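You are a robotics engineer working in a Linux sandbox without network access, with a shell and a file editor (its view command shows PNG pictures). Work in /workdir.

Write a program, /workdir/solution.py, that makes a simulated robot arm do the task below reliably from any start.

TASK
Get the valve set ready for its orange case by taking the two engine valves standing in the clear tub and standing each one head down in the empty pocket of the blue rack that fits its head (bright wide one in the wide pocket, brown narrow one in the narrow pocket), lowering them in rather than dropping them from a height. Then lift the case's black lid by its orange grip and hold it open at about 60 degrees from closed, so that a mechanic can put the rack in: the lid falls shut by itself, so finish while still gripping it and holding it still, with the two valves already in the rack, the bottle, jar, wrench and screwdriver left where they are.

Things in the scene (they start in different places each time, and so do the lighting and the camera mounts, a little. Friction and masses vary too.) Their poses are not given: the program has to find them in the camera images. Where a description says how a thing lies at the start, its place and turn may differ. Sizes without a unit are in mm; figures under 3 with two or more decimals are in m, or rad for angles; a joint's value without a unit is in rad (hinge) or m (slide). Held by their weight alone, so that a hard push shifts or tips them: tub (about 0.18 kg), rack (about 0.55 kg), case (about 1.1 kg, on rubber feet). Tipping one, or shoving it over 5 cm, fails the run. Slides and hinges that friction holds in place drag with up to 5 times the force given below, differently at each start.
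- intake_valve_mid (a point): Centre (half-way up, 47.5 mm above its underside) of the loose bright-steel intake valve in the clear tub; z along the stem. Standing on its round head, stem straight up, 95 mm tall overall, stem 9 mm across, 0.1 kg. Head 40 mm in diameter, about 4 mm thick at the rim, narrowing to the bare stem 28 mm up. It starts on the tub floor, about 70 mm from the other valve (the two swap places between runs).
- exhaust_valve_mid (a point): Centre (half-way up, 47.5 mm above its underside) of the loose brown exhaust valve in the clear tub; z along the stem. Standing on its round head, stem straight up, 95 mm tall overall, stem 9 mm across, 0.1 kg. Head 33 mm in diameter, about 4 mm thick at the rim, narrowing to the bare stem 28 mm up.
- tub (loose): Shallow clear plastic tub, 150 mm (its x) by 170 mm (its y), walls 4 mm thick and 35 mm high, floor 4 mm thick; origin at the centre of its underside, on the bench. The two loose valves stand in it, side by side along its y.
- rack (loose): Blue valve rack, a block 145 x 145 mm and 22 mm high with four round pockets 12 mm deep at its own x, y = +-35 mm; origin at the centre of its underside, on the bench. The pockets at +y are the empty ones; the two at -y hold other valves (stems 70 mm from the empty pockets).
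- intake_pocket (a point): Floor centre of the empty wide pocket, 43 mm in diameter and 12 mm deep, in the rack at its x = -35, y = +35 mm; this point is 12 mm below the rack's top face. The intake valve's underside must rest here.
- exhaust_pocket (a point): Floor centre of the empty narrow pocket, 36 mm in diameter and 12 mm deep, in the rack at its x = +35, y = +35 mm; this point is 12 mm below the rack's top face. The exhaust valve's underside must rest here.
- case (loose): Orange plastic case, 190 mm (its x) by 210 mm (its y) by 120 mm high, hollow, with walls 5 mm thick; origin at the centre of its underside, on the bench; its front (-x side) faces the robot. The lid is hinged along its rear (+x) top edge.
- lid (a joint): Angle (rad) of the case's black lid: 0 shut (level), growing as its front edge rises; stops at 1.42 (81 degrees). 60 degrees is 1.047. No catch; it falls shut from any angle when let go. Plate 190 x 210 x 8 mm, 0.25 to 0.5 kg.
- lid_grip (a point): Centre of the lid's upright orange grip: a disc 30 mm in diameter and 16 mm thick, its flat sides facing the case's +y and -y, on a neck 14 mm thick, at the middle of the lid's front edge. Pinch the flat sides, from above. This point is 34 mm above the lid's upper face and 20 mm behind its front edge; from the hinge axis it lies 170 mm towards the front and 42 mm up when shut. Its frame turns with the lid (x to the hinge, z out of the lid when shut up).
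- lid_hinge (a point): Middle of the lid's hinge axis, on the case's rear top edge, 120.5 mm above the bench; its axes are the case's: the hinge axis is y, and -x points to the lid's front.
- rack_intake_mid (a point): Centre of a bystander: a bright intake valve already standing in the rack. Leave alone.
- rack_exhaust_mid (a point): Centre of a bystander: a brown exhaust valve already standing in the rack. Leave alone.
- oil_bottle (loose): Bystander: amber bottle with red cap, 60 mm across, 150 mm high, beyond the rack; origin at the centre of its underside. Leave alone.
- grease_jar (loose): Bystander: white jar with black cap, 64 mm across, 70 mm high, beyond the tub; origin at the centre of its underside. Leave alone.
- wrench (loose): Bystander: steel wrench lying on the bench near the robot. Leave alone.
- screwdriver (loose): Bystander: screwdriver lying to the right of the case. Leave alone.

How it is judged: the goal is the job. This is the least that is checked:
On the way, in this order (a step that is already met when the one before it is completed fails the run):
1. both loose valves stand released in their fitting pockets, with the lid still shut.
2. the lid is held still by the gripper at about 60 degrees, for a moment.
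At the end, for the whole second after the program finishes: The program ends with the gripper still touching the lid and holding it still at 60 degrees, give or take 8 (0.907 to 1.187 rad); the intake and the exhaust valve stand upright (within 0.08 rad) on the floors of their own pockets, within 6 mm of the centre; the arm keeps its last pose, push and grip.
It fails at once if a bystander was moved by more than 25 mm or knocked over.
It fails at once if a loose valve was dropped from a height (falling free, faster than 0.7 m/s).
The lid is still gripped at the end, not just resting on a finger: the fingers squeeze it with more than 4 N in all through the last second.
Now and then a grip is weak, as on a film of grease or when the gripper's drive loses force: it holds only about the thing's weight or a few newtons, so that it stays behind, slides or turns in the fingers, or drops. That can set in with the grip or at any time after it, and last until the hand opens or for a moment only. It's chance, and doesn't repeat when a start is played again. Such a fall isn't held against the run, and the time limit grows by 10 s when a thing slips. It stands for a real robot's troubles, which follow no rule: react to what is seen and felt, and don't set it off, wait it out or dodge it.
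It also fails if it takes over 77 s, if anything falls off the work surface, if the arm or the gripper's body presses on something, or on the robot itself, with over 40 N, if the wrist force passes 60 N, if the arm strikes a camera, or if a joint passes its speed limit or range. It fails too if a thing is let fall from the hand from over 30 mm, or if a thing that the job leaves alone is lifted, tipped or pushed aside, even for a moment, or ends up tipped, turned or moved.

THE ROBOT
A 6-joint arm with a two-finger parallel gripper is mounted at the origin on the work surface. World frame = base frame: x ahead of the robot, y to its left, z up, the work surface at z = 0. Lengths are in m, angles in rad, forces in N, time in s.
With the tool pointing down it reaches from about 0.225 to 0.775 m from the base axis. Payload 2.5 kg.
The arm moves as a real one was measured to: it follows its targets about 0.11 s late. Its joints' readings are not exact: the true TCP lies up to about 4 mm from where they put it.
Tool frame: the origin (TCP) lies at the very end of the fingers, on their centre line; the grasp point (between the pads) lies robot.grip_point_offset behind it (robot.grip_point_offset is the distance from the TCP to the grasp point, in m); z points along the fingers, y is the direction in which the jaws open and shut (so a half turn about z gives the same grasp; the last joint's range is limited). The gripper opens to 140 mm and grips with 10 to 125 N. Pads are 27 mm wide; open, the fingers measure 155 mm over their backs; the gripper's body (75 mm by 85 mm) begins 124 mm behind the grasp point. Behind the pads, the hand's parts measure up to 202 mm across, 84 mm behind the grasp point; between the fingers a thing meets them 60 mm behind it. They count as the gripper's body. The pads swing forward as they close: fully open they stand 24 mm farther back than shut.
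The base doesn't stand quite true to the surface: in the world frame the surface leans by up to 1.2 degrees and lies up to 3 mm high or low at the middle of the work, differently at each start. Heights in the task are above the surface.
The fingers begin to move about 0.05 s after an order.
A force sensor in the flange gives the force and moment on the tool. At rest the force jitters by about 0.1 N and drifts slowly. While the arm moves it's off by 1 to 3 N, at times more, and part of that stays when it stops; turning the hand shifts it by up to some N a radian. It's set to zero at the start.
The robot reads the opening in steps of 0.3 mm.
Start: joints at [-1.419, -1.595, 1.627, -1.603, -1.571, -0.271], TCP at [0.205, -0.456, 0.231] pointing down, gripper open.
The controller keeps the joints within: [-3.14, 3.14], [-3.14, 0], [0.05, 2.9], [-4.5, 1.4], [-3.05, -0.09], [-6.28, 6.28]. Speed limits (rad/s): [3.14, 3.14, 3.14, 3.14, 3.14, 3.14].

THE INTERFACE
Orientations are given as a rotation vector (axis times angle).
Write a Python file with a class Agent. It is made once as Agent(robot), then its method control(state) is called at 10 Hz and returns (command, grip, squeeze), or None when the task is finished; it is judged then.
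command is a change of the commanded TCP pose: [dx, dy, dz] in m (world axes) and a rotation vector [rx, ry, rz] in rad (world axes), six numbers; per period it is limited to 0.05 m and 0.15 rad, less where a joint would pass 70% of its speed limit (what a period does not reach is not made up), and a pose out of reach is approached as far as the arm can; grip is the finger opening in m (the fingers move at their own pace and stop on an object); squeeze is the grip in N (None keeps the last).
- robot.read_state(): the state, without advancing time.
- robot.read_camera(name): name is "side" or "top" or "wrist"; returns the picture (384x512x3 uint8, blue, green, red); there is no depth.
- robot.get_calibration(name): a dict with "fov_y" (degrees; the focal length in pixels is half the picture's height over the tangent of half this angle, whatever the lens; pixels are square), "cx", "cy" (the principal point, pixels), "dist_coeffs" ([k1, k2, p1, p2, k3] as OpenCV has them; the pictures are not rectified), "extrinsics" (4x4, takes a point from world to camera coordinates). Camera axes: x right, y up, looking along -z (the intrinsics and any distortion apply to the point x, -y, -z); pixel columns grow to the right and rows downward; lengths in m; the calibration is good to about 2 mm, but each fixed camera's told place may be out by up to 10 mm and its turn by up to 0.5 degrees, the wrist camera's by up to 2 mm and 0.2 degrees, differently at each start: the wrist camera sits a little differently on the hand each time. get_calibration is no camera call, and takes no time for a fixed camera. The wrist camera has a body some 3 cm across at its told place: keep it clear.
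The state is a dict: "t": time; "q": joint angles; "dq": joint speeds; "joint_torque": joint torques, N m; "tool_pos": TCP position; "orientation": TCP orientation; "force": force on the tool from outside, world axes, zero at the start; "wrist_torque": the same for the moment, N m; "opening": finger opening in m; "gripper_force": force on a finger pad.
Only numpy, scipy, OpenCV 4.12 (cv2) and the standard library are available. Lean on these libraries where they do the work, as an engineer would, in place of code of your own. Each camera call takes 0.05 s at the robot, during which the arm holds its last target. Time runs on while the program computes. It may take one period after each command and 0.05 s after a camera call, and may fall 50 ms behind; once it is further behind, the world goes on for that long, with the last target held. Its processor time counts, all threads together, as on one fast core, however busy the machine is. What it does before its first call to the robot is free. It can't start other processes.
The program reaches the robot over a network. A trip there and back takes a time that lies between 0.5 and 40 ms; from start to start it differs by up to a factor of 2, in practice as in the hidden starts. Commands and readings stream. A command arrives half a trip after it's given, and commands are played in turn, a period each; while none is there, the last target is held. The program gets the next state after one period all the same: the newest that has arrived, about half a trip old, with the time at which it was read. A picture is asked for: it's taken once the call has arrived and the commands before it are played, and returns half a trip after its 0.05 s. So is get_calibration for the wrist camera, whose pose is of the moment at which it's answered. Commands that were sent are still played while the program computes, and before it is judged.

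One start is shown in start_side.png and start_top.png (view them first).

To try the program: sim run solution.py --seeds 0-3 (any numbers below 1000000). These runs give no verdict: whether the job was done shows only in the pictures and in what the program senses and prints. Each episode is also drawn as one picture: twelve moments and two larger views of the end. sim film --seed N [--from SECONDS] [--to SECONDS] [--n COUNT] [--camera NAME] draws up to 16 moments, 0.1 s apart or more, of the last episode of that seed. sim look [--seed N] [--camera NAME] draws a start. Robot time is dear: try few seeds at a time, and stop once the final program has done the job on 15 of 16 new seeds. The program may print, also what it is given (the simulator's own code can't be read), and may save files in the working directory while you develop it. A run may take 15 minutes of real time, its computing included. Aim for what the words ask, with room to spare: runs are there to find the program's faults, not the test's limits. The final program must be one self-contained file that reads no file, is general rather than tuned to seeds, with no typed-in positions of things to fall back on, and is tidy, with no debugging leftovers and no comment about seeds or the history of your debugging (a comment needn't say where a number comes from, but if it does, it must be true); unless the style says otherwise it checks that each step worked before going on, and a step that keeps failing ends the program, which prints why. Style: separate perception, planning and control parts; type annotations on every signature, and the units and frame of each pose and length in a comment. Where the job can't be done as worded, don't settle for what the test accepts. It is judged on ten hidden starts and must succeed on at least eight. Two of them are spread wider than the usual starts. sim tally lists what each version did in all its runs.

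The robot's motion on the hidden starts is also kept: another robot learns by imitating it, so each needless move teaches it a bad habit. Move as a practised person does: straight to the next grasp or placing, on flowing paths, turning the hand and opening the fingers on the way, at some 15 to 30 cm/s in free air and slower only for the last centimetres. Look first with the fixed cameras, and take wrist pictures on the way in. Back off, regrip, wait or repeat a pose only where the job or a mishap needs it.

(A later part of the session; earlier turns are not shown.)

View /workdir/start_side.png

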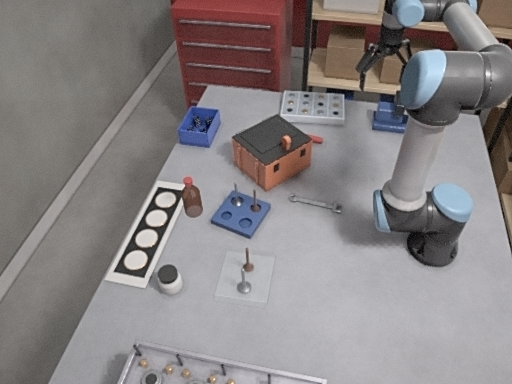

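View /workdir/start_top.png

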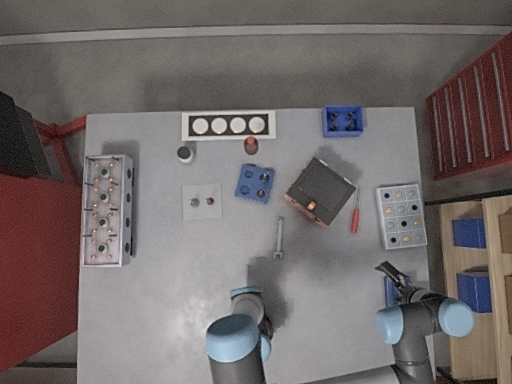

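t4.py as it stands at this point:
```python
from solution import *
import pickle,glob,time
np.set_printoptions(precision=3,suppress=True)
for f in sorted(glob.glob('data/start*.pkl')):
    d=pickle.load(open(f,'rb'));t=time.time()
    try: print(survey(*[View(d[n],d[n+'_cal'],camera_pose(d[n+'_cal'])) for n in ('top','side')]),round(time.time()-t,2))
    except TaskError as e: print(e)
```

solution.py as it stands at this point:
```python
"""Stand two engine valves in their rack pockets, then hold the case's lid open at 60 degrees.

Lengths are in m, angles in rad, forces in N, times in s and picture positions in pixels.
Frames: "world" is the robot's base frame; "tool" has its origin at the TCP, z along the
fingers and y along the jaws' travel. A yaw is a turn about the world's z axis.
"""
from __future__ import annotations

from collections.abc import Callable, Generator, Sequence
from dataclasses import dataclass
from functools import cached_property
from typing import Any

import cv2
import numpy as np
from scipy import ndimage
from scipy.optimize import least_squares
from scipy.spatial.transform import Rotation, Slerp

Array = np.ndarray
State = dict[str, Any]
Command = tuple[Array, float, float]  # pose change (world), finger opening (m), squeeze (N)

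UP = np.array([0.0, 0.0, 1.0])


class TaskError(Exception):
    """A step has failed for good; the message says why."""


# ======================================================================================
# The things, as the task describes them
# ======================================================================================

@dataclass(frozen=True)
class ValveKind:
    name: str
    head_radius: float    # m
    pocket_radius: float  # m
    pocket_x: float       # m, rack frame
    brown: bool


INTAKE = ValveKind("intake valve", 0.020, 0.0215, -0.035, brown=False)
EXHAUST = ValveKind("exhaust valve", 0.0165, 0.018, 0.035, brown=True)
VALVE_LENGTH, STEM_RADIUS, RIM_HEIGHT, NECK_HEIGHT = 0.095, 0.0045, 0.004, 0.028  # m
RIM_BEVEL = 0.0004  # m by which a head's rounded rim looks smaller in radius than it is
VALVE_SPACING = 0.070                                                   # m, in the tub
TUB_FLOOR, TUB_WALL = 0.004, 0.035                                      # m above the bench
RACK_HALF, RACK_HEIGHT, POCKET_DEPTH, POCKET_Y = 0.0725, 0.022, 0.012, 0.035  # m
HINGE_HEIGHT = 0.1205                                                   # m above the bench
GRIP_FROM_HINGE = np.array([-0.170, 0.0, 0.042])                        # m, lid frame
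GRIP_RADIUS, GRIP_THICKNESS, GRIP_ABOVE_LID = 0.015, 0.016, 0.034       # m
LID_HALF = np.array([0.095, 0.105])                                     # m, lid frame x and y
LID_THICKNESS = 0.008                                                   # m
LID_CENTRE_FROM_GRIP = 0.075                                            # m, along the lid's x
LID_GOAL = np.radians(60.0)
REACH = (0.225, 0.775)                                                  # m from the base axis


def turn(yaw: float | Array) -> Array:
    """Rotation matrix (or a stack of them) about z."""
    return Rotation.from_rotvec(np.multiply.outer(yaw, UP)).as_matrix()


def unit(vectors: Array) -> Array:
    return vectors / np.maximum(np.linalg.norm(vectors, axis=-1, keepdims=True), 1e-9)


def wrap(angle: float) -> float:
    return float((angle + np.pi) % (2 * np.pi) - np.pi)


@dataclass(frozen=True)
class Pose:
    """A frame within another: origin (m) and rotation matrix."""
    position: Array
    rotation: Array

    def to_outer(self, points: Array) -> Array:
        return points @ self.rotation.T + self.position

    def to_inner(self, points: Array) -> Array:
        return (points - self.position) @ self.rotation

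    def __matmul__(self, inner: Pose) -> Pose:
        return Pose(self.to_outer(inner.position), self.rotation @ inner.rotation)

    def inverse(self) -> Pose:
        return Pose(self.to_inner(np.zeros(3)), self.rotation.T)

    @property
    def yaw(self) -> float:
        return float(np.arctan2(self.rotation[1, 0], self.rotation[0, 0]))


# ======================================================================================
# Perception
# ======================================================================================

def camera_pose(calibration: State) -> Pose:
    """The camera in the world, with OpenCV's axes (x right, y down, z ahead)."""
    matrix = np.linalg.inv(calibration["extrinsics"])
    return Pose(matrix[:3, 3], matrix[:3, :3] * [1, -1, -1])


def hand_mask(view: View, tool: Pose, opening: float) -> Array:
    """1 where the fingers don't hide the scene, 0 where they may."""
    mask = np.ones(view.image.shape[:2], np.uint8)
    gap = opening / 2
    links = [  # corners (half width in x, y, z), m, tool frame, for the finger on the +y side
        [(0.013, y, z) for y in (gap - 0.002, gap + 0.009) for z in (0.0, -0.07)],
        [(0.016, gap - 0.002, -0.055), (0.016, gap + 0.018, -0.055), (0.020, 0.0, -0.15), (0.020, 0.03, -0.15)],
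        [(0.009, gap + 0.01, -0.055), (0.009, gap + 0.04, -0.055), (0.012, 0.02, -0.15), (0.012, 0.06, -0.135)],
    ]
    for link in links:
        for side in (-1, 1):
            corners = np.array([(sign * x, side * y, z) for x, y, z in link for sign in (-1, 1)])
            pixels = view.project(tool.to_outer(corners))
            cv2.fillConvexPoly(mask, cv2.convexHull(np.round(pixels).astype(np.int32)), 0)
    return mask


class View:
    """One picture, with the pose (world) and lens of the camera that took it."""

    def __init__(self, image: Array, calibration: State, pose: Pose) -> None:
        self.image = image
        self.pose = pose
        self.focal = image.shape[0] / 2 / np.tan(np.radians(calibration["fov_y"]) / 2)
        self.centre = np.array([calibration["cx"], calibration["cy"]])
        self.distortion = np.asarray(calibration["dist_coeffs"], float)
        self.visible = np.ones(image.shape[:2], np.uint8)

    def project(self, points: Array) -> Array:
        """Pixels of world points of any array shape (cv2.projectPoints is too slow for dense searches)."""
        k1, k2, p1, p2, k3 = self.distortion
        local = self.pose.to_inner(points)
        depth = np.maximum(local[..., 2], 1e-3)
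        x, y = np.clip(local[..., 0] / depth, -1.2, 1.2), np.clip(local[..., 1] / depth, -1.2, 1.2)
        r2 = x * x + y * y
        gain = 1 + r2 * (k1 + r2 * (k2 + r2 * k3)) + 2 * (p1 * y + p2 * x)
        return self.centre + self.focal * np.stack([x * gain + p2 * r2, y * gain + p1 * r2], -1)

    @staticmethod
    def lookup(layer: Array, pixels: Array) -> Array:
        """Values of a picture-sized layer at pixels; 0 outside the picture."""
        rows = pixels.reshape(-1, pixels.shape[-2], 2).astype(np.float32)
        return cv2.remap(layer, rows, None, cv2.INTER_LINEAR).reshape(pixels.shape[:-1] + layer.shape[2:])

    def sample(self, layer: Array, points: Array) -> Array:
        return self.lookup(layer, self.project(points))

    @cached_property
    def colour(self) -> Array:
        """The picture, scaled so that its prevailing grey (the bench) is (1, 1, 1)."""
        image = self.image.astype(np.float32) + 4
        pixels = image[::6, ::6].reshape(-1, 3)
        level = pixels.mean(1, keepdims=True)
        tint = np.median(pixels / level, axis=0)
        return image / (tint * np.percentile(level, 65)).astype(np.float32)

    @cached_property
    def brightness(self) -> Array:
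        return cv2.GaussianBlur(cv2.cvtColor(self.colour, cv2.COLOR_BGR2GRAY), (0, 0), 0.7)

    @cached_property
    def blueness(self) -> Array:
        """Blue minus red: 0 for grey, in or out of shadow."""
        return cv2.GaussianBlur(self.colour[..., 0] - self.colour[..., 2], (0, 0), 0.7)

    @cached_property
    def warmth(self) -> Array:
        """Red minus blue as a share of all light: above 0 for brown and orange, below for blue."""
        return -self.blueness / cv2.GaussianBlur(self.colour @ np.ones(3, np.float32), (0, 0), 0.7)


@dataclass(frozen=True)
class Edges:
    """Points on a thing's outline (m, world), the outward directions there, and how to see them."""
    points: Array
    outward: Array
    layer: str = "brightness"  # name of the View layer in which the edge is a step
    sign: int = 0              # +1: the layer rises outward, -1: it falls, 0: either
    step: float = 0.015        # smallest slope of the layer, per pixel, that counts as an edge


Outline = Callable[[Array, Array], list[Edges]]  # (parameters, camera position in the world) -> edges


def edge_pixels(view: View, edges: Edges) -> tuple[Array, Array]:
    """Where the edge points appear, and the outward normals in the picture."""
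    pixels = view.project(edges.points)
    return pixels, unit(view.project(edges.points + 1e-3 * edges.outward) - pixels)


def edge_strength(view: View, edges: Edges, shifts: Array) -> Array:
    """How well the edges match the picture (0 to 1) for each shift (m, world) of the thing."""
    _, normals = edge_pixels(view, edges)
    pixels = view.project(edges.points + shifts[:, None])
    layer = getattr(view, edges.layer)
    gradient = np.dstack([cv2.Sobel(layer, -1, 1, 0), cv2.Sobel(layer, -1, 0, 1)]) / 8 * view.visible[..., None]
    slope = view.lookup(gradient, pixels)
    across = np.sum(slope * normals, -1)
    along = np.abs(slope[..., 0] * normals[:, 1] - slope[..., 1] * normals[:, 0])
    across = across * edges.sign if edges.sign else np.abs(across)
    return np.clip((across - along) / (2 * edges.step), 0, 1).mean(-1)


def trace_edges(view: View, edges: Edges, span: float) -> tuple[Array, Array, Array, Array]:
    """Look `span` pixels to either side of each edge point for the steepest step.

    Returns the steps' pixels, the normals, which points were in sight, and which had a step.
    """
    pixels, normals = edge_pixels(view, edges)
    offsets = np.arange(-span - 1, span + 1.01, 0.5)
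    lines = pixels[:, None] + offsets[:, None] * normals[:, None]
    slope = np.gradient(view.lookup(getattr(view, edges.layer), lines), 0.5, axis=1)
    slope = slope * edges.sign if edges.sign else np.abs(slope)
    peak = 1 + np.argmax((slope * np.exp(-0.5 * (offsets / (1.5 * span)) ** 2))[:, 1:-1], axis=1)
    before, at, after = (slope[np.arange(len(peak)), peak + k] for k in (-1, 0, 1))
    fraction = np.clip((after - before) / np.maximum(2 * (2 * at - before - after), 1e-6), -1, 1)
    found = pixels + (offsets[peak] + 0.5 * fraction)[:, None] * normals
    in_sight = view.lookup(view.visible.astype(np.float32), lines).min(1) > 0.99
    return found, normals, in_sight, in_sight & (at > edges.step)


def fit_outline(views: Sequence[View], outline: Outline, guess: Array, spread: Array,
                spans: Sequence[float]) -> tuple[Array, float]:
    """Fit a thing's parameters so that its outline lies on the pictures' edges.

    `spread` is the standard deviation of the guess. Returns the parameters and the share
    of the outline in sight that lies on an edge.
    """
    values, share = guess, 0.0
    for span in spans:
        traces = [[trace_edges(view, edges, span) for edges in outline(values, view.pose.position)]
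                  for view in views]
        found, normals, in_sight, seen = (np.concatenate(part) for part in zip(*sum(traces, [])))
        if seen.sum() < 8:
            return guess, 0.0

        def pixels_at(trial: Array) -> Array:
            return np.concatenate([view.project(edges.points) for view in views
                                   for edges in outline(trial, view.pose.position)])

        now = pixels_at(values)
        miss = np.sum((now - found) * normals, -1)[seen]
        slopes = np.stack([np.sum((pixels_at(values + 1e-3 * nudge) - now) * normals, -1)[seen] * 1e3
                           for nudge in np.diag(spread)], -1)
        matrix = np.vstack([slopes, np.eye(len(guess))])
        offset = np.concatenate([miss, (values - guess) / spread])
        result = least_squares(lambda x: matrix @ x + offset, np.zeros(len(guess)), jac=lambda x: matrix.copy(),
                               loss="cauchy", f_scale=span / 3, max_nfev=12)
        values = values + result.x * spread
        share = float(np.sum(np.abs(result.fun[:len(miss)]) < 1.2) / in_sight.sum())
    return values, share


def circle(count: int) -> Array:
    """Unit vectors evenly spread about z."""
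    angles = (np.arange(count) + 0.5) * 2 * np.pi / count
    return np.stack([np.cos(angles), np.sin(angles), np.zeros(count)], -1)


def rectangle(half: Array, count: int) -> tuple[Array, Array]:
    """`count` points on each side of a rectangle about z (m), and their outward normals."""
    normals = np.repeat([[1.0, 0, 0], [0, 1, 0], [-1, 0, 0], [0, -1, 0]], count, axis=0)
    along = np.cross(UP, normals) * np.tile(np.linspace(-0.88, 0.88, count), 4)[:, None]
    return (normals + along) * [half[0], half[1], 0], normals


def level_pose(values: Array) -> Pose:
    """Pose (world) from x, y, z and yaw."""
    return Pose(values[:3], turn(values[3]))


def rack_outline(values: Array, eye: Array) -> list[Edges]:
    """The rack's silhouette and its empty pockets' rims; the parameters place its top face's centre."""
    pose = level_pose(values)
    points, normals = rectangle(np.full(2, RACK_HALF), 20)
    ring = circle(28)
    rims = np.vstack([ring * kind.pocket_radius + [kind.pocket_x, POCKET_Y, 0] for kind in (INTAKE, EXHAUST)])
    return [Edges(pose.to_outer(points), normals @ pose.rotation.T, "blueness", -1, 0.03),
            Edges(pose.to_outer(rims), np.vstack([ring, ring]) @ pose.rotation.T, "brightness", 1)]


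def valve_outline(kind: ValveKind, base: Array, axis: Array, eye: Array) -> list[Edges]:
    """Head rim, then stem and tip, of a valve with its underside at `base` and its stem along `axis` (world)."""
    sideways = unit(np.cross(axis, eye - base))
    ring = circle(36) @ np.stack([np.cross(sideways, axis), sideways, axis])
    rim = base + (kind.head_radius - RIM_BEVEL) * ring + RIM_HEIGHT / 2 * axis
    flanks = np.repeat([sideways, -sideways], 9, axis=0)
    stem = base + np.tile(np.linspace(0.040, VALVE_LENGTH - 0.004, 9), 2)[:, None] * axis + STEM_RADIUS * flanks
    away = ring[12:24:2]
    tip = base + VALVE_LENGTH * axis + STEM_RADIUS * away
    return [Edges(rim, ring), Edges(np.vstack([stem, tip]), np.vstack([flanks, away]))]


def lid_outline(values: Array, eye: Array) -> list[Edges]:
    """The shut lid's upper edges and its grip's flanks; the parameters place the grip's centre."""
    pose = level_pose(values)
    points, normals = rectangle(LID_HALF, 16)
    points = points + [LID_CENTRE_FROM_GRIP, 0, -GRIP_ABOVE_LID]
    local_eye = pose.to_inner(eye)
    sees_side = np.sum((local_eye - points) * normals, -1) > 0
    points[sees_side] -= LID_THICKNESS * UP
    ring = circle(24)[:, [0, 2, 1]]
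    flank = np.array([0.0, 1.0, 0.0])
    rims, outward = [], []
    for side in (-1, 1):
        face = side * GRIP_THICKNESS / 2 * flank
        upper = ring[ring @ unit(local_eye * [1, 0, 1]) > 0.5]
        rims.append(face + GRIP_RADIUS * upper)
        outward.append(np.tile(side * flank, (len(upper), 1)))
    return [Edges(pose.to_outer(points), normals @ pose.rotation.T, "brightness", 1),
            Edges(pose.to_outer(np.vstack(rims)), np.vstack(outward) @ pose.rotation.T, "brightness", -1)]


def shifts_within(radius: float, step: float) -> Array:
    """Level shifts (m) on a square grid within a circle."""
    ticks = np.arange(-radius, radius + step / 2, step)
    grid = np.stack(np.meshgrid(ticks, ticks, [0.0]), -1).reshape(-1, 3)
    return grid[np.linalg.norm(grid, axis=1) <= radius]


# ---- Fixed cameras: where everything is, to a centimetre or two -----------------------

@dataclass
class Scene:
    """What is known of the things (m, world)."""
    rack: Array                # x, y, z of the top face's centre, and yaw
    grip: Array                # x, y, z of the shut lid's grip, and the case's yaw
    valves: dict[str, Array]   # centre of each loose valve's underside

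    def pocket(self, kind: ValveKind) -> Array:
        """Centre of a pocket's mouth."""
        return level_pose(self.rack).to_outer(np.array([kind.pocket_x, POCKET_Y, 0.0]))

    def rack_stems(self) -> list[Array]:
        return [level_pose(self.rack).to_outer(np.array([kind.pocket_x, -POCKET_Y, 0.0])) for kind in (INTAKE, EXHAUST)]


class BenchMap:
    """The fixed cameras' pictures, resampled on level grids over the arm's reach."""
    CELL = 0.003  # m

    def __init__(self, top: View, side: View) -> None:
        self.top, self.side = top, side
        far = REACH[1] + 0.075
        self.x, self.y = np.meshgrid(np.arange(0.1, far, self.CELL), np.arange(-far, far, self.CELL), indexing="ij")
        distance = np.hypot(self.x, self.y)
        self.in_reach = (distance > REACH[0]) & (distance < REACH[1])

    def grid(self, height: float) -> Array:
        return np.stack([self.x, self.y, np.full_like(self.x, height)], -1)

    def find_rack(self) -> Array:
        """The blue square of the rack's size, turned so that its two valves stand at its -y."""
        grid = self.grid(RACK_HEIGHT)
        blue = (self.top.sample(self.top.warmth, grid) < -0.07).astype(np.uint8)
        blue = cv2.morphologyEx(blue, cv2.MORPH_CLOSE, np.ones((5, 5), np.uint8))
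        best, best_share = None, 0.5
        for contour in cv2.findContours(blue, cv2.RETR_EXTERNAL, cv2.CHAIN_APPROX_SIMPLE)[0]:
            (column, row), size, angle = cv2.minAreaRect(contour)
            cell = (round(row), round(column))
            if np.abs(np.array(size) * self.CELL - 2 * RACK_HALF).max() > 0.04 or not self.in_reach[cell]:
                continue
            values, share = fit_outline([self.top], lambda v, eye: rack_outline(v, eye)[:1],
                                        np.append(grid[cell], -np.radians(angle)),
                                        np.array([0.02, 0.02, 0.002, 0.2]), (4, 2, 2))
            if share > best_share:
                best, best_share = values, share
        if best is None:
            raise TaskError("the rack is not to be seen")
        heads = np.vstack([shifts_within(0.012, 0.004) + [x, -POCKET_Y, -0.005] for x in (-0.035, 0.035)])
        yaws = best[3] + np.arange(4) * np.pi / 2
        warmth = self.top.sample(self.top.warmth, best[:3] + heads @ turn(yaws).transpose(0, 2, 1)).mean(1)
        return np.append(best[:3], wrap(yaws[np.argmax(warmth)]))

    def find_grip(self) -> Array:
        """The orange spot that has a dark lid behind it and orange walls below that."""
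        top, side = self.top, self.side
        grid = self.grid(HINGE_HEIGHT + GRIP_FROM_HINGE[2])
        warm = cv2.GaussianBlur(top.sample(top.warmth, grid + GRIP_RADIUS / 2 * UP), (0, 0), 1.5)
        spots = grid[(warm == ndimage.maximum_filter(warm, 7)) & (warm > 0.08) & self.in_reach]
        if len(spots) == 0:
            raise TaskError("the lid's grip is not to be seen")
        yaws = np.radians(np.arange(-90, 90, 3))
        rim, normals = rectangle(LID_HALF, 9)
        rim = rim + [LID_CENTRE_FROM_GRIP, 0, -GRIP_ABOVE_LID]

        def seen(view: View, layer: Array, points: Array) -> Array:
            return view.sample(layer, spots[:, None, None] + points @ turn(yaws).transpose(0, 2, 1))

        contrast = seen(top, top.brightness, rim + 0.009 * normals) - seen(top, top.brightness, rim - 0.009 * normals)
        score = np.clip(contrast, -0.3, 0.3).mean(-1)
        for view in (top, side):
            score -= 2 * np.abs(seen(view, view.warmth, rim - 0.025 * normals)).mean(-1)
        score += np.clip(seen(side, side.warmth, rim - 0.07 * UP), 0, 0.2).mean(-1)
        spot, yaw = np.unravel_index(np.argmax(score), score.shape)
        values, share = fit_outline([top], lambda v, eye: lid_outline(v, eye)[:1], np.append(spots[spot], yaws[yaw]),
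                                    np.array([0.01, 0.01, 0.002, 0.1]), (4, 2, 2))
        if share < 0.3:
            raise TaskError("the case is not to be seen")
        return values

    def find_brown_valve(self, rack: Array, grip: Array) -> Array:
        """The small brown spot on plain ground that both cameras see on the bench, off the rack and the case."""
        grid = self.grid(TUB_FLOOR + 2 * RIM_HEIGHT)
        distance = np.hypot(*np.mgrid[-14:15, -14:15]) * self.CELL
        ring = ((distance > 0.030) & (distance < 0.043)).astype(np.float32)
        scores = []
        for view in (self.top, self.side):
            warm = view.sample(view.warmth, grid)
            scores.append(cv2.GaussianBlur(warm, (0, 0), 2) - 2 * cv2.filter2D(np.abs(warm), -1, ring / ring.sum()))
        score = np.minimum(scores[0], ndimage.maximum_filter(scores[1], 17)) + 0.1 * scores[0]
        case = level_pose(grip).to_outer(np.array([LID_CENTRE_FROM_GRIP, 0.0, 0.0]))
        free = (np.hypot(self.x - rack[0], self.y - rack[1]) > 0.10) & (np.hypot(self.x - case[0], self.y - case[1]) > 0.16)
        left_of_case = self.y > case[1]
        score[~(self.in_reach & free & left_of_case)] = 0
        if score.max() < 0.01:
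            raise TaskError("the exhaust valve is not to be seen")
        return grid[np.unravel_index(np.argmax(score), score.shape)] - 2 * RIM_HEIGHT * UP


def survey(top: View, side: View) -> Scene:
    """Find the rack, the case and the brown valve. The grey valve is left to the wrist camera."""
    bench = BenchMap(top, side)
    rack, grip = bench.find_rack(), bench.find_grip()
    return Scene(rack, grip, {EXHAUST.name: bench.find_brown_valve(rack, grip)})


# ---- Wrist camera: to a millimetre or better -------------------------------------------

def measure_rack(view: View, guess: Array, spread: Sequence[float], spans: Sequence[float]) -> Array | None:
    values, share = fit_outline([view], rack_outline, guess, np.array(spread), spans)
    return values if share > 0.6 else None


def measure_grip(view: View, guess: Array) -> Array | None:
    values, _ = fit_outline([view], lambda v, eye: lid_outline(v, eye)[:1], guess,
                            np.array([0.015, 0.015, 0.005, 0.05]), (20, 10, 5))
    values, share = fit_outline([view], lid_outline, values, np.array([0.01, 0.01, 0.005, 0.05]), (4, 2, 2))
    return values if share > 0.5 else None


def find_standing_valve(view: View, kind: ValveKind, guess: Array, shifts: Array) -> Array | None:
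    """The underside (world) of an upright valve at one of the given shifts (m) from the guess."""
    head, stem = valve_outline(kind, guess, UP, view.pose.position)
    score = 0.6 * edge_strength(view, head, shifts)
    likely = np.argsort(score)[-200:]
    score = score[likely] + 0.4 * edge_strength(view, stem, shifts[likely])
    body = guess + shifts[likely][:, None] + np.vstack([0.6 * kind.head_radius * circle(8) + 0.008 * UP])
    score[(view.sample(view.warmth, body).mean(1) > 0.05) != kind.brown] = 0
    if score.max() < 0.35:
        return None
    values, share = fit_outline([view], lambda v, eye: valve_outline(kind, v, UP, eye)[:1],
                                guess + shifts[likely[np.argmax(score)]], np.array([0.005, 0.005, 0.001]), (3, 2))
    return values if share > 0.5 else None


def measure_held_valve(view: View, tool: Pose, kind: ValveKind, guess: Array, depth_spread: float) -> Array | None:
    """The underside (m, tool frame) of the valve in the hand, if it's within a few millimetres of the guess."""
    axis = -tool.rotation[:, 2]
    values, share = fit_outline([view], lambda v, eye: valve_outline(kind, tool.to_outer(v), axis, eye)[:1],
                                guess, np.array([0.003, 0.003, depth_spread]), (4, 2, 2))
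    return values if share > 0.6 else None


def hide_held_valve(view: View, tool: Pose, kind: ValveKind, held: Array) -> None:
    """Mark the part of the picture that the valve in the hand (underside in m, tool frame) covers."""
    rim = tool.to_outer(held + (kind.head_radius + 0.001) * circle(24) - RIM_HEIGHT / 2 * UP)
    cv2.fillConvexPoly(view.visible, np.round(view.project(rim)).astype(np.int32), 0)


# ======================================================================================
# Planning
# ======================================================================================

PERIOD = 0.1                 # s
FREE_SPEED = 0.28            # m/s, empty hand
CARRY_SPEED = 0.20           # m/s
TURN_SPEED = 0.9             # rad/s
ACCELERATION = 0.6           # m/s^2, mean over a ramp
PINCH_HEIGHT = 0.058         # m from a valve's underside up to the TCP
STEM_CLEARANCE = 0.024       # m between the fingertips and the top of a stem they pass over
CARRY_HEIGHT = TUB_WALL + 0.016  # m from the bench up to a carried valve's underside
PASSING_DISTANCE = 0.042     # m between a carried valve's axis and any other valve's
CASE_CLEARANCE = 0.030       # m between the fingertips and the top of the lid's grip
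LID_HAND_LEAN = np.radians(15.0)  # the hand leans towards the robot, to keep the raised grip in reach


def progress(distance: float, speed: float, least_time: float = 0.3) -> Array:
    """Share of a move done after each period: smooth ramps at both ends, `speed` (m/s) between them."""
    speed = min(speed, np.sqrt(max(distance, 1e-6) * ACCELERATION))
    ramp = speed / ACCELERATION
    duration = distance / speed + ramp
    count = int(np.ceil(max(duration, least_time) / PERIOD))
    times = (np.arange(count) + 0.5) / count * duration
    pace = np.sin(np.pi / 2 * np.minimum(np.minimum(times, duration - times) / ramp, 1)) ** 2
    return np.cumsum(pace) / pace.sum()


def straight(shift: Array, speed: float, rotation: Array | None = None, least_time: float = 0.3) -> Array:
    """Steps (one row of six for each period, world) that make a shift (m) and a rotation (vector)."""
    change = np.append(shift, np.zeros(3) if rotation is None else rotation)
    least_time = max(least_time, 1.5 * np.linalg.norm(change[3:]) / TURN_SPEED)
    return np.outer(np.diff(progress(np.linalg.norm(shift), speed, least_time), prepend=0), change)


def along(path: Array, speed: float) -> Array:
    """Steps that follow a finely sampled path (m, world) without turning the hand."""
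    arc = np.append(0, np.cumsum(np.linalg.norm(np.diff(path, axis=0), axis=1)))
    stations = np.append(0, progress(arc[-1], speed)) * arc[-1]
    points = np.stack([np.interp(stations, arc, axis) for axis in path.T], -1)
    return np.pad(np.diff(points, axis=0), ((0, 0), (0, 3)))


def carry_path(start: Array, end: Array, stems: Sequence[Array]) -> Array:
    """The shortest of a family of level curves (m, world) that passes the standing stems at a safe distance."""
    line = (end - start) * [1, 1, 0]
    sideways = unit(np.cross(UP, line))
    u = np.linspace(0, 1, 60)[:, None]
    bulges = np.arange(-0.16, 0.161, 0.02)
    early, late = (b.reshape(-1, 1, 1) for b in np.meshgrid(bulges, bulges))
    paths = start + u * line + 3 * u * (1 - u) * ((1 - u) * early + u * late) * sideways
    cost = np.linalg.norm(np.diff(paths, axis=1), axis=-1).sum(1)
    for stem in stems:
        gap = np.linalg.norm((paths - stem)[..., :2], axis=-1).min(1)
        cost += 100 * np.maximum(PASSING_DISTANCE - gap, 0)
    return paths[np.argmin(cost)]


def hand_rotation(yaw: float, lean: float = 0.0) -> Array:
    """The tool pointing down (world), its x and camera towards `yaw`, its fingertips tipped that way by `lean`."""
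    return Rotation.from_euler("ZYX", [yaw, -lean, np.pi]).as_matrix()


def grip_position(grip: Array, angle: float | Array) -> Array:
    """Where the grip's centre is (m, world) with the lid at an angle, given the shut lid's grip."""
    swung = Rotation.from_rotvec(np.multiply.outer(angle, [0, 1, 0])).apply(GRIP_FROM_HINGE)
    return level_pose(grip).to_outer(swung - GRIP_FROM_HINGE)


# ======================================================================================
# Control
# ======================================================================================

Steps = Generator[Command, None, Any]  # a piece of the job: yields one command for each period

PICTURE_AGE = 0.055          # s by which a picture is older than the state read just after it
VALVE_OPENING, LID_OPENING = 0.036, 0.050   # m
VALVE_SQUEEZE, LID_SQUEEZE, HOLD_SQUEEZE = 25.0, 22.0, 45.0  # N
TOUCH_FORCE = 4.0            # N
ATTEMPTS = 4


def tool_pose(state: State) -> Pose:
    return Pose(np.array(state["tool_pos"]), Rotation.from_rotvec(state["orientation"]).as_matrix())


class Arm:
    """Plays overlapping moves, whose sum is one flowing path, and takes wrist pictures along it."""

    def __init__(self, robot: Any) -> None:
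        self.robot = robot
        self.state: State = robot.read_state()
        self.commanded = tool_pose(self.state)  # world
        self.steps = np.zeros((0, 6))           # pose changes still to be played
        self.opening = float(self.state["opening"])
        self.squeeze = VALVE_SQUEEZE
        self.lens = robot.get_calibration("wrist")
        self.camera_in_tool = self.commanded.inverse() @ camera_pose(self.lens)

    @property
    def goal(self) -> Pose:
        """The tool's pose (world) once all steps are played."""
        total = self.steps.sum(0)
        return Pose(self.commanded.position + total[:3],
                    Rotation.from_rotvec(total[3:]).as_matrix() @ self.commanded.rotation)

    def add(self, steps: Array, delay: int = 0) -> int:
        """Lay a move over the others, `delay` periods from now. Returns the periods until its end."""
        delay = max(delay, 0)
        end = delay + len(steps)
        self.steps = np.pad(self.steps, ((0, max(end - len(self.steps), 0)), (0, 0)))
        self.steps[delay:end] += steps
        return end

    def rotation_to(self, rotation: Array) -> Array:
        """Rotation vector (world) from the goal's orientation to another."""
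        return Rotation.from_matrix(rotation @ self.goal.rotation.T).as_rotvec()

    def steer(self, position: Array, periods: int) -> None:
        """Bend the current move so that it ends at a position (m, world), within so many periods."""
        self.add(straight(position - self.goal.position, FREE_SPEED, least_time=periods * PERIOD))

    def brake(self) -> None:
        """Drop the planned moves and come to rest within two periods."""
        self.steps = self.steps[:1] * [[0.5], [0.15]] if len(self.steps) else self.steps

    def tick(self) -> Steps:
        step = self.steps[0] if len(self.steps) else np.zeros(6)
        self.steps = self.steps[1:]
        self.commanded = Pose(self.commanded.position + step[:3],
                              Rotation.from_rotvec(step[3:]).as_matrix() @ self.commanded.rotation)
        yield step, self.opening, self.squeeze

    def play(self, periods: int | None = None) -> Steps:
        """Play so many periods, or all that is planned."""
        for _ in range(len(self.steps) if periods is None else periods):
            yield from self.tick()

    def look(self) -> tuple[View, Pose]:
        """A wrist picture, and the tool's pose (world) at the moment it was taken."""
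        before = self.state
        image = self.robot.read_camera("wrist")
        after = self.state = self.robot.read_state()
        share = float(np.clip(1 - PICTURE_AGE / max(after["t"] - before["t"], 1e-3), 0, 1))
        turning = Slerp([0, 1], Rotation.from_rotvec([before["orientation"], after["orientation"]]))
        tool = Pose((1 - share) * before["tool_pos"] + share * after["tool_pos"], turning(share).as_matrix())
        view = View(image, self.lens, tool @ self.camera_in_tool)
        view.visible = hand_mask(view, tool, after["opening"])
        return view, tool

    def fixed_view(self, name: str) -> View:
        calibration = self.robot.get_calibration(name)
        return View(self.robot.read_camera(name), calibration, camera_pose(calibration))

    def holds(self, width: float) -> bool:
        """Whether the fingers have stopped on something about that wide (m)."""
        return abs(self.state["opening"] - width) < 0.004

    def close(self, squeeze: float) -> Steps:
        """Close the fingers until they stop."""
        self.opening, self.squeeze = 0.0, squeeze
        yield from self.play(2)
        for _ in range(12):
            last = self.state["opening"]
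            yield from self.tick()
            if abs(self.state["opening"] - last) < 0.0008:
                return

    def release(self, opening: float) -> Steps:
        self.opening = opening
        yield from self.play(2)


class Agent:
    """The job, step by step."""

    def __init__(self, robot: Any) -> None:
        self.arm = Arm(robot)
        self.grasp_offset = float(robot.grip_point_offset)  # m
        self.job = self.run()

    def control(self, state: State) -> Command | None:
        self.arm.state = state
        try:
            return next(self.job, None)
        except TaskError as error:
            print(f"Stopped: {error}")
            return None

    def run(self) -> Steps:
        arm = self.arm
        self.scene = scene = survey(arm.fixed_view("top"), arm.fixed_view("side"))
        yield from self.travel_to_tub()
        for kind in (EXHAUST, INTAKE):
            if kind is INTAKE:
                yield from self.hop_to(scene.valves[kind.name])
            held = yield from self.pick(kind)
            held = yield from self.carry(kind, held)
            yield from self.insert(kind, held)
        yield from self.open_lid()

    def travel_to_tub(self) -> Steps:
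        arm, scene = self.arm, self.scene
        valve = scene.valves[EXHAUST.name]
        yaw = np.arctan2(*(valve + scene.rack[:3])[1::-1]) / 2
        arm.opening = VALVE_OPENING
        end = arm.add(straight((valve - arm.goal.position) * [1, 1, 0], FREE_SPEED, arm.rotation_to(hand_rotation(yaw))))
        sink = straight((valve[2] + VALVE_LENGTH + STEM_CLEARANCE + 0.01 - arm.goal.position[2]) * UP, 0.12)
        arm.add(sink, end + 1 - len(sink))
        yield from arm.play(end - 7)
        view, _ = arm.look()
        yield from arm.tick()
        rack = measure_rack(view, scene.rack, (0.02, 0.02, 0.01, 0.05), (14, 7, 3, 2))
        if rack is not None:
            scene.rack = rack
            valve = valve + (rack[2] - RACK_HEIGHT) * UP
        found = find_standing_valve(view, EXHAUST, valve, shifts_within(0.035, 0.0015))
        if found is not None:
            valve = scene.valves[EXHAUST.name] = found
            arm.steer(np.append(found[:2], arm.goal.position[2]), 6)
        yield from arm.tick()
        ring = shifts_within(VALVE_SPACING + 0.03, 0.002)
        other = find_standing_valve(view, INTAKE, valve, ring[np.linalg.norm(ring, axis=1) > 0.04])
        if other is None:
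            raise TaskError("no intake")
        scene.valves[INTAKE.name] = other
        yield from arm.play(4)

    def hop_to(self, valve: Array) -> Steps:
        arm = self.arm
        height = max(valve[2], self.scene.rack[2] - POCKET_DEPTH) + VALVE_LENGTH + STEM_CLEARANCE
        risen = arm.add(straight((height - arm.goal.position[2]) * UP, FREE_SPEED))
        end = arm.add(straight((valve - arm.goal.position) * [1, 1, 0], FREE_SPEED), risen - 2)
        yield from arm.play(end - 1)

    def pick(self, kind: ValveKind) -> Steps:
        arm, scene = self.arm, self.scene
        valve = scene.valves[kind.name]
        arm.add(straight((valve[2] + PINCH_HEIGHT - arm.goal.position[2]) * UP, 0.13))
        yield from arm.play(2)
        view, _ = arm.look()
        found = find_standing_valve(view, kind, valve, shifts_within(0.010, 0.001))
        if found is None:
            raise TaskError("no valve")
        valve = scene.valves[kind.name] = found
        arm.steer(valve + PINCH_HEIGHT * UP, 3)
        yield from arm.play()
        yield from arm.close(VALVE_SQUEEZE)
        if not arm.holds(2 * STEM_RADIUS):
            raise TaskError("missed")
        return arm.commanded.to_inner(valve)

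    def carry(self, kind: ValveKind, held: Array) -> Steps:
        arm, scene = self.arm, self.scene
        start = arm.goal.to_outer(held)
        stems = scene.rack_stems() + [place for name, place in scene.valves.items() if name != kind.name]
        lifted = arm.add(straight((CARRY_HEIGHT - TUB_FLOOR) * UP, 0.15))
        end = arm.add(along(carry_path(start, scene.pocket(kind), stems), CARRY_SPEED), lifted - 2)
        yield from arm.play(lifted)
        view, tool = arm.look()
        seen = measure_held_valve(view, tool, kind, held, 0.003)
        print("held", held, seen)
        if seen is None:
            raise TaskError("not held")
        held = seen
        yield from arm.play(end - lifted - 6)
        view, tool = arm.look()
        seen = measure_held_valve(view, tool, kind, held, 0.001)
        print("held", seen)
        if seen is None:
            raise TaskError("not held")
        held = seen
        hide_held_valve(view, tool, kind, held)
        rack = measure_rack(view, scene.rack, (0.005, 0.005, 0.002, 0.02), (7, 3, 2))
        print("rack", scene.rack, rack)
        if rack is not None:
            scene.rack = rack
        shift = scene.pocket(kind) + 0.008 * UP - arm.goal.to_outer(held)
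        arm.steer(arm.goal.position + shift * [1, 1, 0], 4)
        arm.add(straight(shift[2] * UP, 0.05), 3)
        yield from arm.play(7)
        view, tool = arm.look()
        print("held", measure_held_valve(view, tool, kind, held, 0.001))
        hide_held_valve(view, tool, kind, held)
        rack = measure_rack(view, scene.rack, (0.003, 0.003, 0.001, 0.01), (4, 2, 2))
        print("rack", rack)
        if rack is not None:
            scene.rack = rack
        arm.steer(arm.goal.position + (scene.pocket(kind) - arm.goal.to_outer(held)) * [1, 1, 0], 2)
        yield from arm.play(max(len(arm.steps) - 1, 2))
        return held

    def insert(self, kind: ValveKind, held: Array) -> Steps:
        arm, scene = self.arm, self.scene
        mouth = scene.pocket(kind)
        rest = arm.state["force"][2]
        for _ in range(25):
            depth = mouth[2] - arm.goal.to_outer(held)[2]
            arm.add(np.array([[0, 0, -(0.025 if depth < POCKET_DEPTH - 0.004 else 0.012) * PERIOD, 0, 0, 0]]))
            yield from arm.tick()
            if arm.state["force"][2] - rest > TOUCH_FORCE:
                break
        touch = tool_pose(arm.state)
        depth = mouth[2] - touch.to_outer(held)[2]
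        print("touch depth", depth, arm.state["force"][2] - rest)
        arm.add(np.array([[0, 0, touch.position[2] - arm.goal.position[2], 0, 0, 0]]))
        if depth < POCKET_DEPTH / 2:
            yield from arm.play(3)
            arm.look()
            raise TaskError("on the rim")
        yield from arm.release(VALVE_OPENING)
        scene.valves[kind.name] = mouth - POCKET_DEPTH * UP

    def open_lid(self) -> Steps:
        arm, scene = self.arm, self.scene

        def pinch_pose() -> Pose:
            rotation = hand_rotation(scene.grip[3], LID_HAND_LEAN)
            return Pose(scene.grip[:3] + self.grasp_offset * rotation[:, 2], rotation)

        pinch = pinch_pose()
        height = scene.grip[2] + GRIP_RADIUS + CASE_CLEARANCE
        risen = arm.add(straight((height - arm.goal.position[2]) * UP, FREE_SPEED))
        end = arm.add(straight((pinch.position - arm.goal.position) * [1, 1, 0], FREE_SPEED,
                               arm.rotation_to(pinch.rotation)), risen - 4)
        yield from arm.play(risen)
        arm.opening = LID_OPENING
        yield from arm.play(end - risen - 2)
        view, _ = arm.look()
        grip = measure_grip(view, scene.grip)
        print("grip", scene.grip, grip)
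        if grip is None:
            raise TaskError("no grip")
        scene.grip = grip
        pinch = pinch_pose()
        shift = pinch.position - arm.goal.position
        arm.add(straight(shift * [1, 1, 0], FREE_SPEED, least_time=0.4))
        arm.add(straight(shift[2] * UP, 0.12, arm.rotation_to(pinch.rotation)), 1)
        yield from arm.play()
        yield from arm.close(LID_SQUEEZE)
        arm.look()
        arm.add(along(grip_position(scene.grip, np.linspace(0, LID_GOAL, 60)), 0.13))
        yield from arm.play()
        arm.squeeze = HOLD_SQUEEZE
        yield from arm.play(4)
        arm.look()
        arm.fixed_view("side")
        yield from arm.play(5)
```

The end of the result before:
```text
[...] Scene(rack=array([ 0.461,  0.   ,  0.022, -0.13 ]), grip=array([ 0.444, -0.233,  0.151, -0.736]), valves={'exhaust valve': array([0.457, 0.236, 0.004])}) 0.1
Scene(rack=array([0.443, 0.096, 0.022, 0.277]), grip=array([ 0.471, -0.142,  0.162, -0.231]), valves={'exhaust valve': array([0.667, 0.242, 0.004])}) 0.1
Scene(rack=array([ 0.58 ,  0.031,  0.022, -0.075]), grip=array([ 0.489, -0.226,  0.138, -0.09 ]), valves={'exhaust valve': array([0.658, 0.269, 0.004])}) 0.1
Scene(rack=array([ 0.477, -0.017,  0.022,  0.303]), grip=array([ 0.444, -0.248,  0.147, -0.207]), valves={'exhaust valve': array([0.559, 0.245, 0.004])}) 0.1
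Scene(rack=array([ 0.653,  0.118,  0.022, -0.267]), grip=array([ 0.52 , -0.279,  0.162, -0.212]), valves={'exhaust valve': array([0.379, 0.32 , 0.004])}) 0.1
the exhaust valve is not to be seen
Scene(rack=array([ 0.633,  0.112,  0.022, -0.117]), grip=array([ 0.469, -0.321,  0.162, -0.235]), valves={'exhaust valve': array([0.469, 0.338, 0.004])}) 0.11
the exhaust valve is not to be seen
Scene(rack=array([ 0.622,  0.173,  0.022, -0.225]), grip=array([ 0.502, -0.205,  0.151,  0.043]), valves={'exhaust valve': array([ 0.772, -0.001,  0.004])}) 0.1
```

```bash
cd /workdir; python3 - <<'E'
s=open('solution.py').read()
a=s.index("        matrix = np.vstack([slopes"); b=s.index("    return values, share\n")
s=s[:a]+'''        prior = (values - guess) / spread

        def loss(squares: Array) -> Array:
            """Cauchy's for the edge points, since some are false; plain squares for the guess."""
            robust = np.arange(len(squares)) < len(miss)
            slope = 1 / (1 + squares * robust)
            return np.stack([np.where(robust, np.log1p(squares), squares), slope, -robust.astype(float) * slope ** 2])

        matrix, offset = np.vstack([slopes, np.eye(len(guess))]), np.concatenate([miss, prior])
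        result = least_squares(lambda x: matrix @ x + offset, np.zeros(len(guess)), jac=lambda x: matrix.copy(),
                               loss=loss, f_scale=span / 3, max_nfev=12)
        values = values + result.x * spread
        share = float(np.sum(np.abs(result.fun[:len(miss)]) < 1.2) / in_sight.sum())
'''+s[b:]
s=s.replace('''        pixels = image[::6, ::6].reshape(-1, 3)
''','''        height, width = image.shape[:2]
        pixels = image[height // 4:-height // 4:4, width // 4:-width // 4:4].reshape(-1, 3)
''').replace("so that its prevailing grey (the bench)","so that the prevailing grey of its middle (the bench)")
s=s.replace('''            scores.append(cv2.GaussianBlur(warm, (0, 0), 2) - 2 * cv2.filter2D(np.abs(warm), -1, ring / ring.sum()))
''','''            ground = cv2.filter2D(warm, -1, ring / ring.sum())
            clutter = np.sqrt(np.abs(cv2.filter2D(warm ** 2, -1, ring / ring.sum()) - ground ** 2))
            scores.append(cv2.GaussianBlur(warm, (0, 0), 2) - np.abs(ground) - clutter)
''')
s=s.replace('''        left_of_case = self.y > case[1]
        score[~(self.in_reach & free & left_of_case)] = 0
''','''        score[~(self.in_reach & free)] = 0
''')
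open('solution.py','w').write(s)
import re
t=s.replace("        if score.max() < 0.01:","        i=np.unravel_index(np.argmax(score), score.shape);o=score*(np.hypot(self.x-self.x[i],self.y-self.y[i])>.04);print('%.3f %.3f'%(score.max(),o.max()),grid[np.unravel_index(np.argmax(o), o.shape)],end=' ')\n        if score.max() < 0.01:")
open('tmp.py','w').write(t)
E
sed 's/from solution/from tmp/' t4.py > t5.py; python3 t5.py
```

```text
0.070 0.049 [ 0.442 -0.409  0.012] Scene(rack=array([0.597, 0.004, 0.023, 0.212]), grip=array([ 0.421, -0.237,  0.162,  0.002]), valves={'exhaust valve': array([0.541, 0.302, 0.004])}) 0.18
0.087 0.069 [0.586 0.299 0.012] Scene(rack=array([ 0.537,  0.018,  0.022, -0.224]), grip=array([ 0.487, -0.274,  0.161, -0.222]), valves={'exhaust valve': array([ 0.517, -0.463,  0.004])}) 0.13
0.079 0.077 [ 0.418 -0.46   0.012] Scene(rack=array([0.552, 0.179, 0.023, 0.284]), grip=array([ 0.541, -0.129,  0.162, -0.006]), valves={'exhaust valve': array([0.445, 0.428, 0.004])}) 0.12
0.119 0.064 [0.457 0.239 0.012] Scene(rack=array([ 0.46 , -0.   ,  0.022, -0.135]), grip=array([ 0.443, -0.231,  0.161, -0.735]), valves={'exhaust valve': array([ 0.412, -0.493,  0.004])}) 0.13
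0.097 0.089 [ 0.436 -0.442  0.012] Scene(rack=array([0.443, 0.096, 0.022, 0.276]), grip=array([ 0.471, -0.142,  0.162, -0.232]), valves={'exhaust valve': array([ 0.397, -0.433,  0.004])}) 0.12
0.102 0.098 [ 0.472 -0.457  0.012] Scene(rack=array([ 0.58 ,  0.031,  0.022, -0.071]), grip=array([ 0.485, -0.222,  0.161, -0.088]), valves={'exhaust valve': array([ 0.433, -0.445,  0.004])}) 0.12
0.090 0.089 [ 0.445 -0.427  0.012] Scene(rack=array([ 0.477, -0.017,  0.022,  0.304]), grip=array([ 0.443, -0.246,  0.161, -0.207]), valves={'exhaust valve': array([ 0.484, -0.418,  0.004])}) 0.12
0.087 0.077 [ 0.469 -0.448  0.012] Scene(rack=array([ 0.653,  0.118,  0.022, -0.269]), grip=array([ 0.52 , -0.279,  0.162, -0.213]), valves={'exhaust valve': array([ 0.427, -0.442,  0.004])}) 0.12
0.056 0.056 [ 0.436 -0.436  0.012] Scene(rack=array([ 0.469,  0.061,  0.022, -0.149]), grip=array([ 0.402, -0.227,  0.162,  0.01 ]), valves={'exhaust valve': array([0.466, 0.296, 0.004])}) 0.12
0.069 0.062 [ 0.334 -0.463  0.012] Scene(rack=array([ 0.633,  0.112,  0.022, -0.117]), grip=array([ 0.469, -0.321,  0.162, -0.235]), valves={'exhaust valve': array([ 0.382, -0.469,  0.004])}) 0.13
0.080 0.080 [ 0.43  -0.463  0.012] Scene(rack=array([0.444, 0.101, 0.022, 0.108]), grip=array([ 0.414, -0.204,  0.161,  0.357]), valves={'exhaust valve': array([ 0.388, -0.46 ,  0.004])}) 0.12
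0.084 0.067 [ 0.493 -0.448  0.012] Scene(rack=array([ 0.623,  0.172,  0.023, -0.223]), grip=array([ 0.501, -0.204,  0.162,  0.04 ]), valves={'exhaust valve': array([ 0.448, -0.439,  0.004])}) 0.12
```

```bash
cd /workdir; python3 - <<'E'
s=open('solution.py').read()
s=s.replace('''

@dataclass(frozen=True)
class Edges:''','''
    @cached_property
    def orangeness(self) -> Array:
        """Like warmth, but 0 for pure red."""
        blue, green, red = cv2.split(cv2.GaussianBlur(self.colour, (0, 0), 0.7))
        return np.minimum(red - blue, 3 * (green - blue)) / (blue + green + red)


@dataclass(frozen=True)
class Edges:''')
s=s.replace("warm = view.sample(view.warmth, grid)","warm = view.sample(view.orangeness, grid)").replace("top.sample(top.warmth, grid + GRIP","top.sample(top.orangeness, grid + GRIP")
s=s.replace("score = np.minimum(scores[0], ndimage.maximum_filter(scores[1], 17)) + 0.1 * scores[0]","score = np.minimum(scores[0], ndimage.maximum_filter(scores[1], 15)) + 0.1 * scores[0]")
open('solution.py','w').write(s)
t=s.replace("        if score.max() < 0.01:","        i=np.unravel_index(np.argmax(score), score.shape);o=score*(np.hypot(self.x-self.x[i],self.y-self.y[i])>.04);print('%.3f %.3f'%(score.max(),o.max()),grid[np.unravel_index(np.argmax(o), o.shape)],end=' ')\n        if score.max() < 0.01:")
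open('tmp.py','w').write(t)
E
python3 t5.py
```

```text
0.070 0.012 [0.772 0.065 0.012] Scene(rack=array([0.597, 0.004, 0.023, 0.212]), grip=array([ 0.421, -0.237,  0.162,  0.003]), valves={'exhaust valve': array([0.541, 0.302, 0.004])}) 0.14
0.069 0.027 [0.763 0.047 0.012] Scene(rack=array([ 0.537,  0.018,  0.022, -0.224]), grip=array([ 0.487, -0.274,  0.161, -0.22 ]), valves={'exhaust valve': array([0.586, 0.299, 0.004])}) 0.13
0.078 0.030 [0.772 0.056 0.012] Scene(rack=array([0.552, 0.179, 0.023, 0.284]), grip=array([ 0.541, -0.129,  0.162, -0.003]), valves={'exhaust valve': array([0.445, 0.428, 0.004])}) 0.12
0.064 0.013 [ 0.478 -0.595  0.012] Scene(rack=array([ 0.46 , -0.   ,  0.022, -0.135]), grip=array([ 0.443, -0.231,  0.161, -0.735]), valves={'exhaust valve': array([0.457, 0.239, 0.004])}) 0.12
0.060 0.009 [ 0.763 -0.001  0.012] Scene(rack=array([0.443, 0.096, 0.022, 0.276]), grip=array([ 0.471, -0.142,  0.162, -0.231]), valves={'exhaust valve': array([0.667, 0.245, 0.004])}) 0.11
0.074 0.009 [0.76  0.095 0.012] Scene(rack=array([ 0.58 ,  0.031,  0.022, -0.071]), grip=array([ 0.485, -0.222,  0.161, -0.087]), valves={'exhaust valve': array([0.658, 0.269, 0.004])}) 0.11
0.063 0.011 [ 0.481 -0.586  0.012] Scene(rack=array([ 0.477, -0.017,  0.022,  0.304]), grip=array([ 0.443, -0.246,  0.161, -0.207]), valves={'exhaust valve': array([0.562, 0.245, 0.004])}) 0.11
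0.050 0.029 [ 0.703 -0.088  0.012] Scene(rack=array([ 0.653,  0.118,  0.022, -0.269]), grip=array([ 0.52 , -0.279,  0.162, -0.213]), valves={'exhaust valve': array([0.379, 0.32 , 0.004])}) 0.11
0.050 0.013 [0.706 0.239 0.012] Scene(rack=array([ 0.469,  0.061,  0.022, -0.149]), grip=array([ 0.402, -0.227,  0.162,  0.01 ]), valves={'exhaust valve': array([0.466, 0.296, 0.004])}) 0.11
0.058 0.021 [0.766 0.005 0.012] Scene(rack=array([ 0.633,  0.112,  0.022, -0.117]), grip=array([ 0.469, -0.321,  0.162, -0.235]), valves={'exhaust valve': array([0.469, 0.338, 0.004])}) 0.12
0.031 0.007 [0.724 0.026 0.012] Scene(rack=array([0.444, 0.101, 0.022, 0.108]), grip=array([ 0.414, -0.204,  0.161,  0.357]), valves={'exhaust valve': array([0.439, 0.314, 0.004])}) 0.11
0.043 0.013 [ 0.751 -0.001  0.012] Scene(rack=array([ 0.623,  0.172,  0.023, -0.223]), grip=array([ 0.501, -0.204,  0.162,  0.042]), valves={'exhaust valve': array([0.472, 0.392, 0.004])}) 0.11
```

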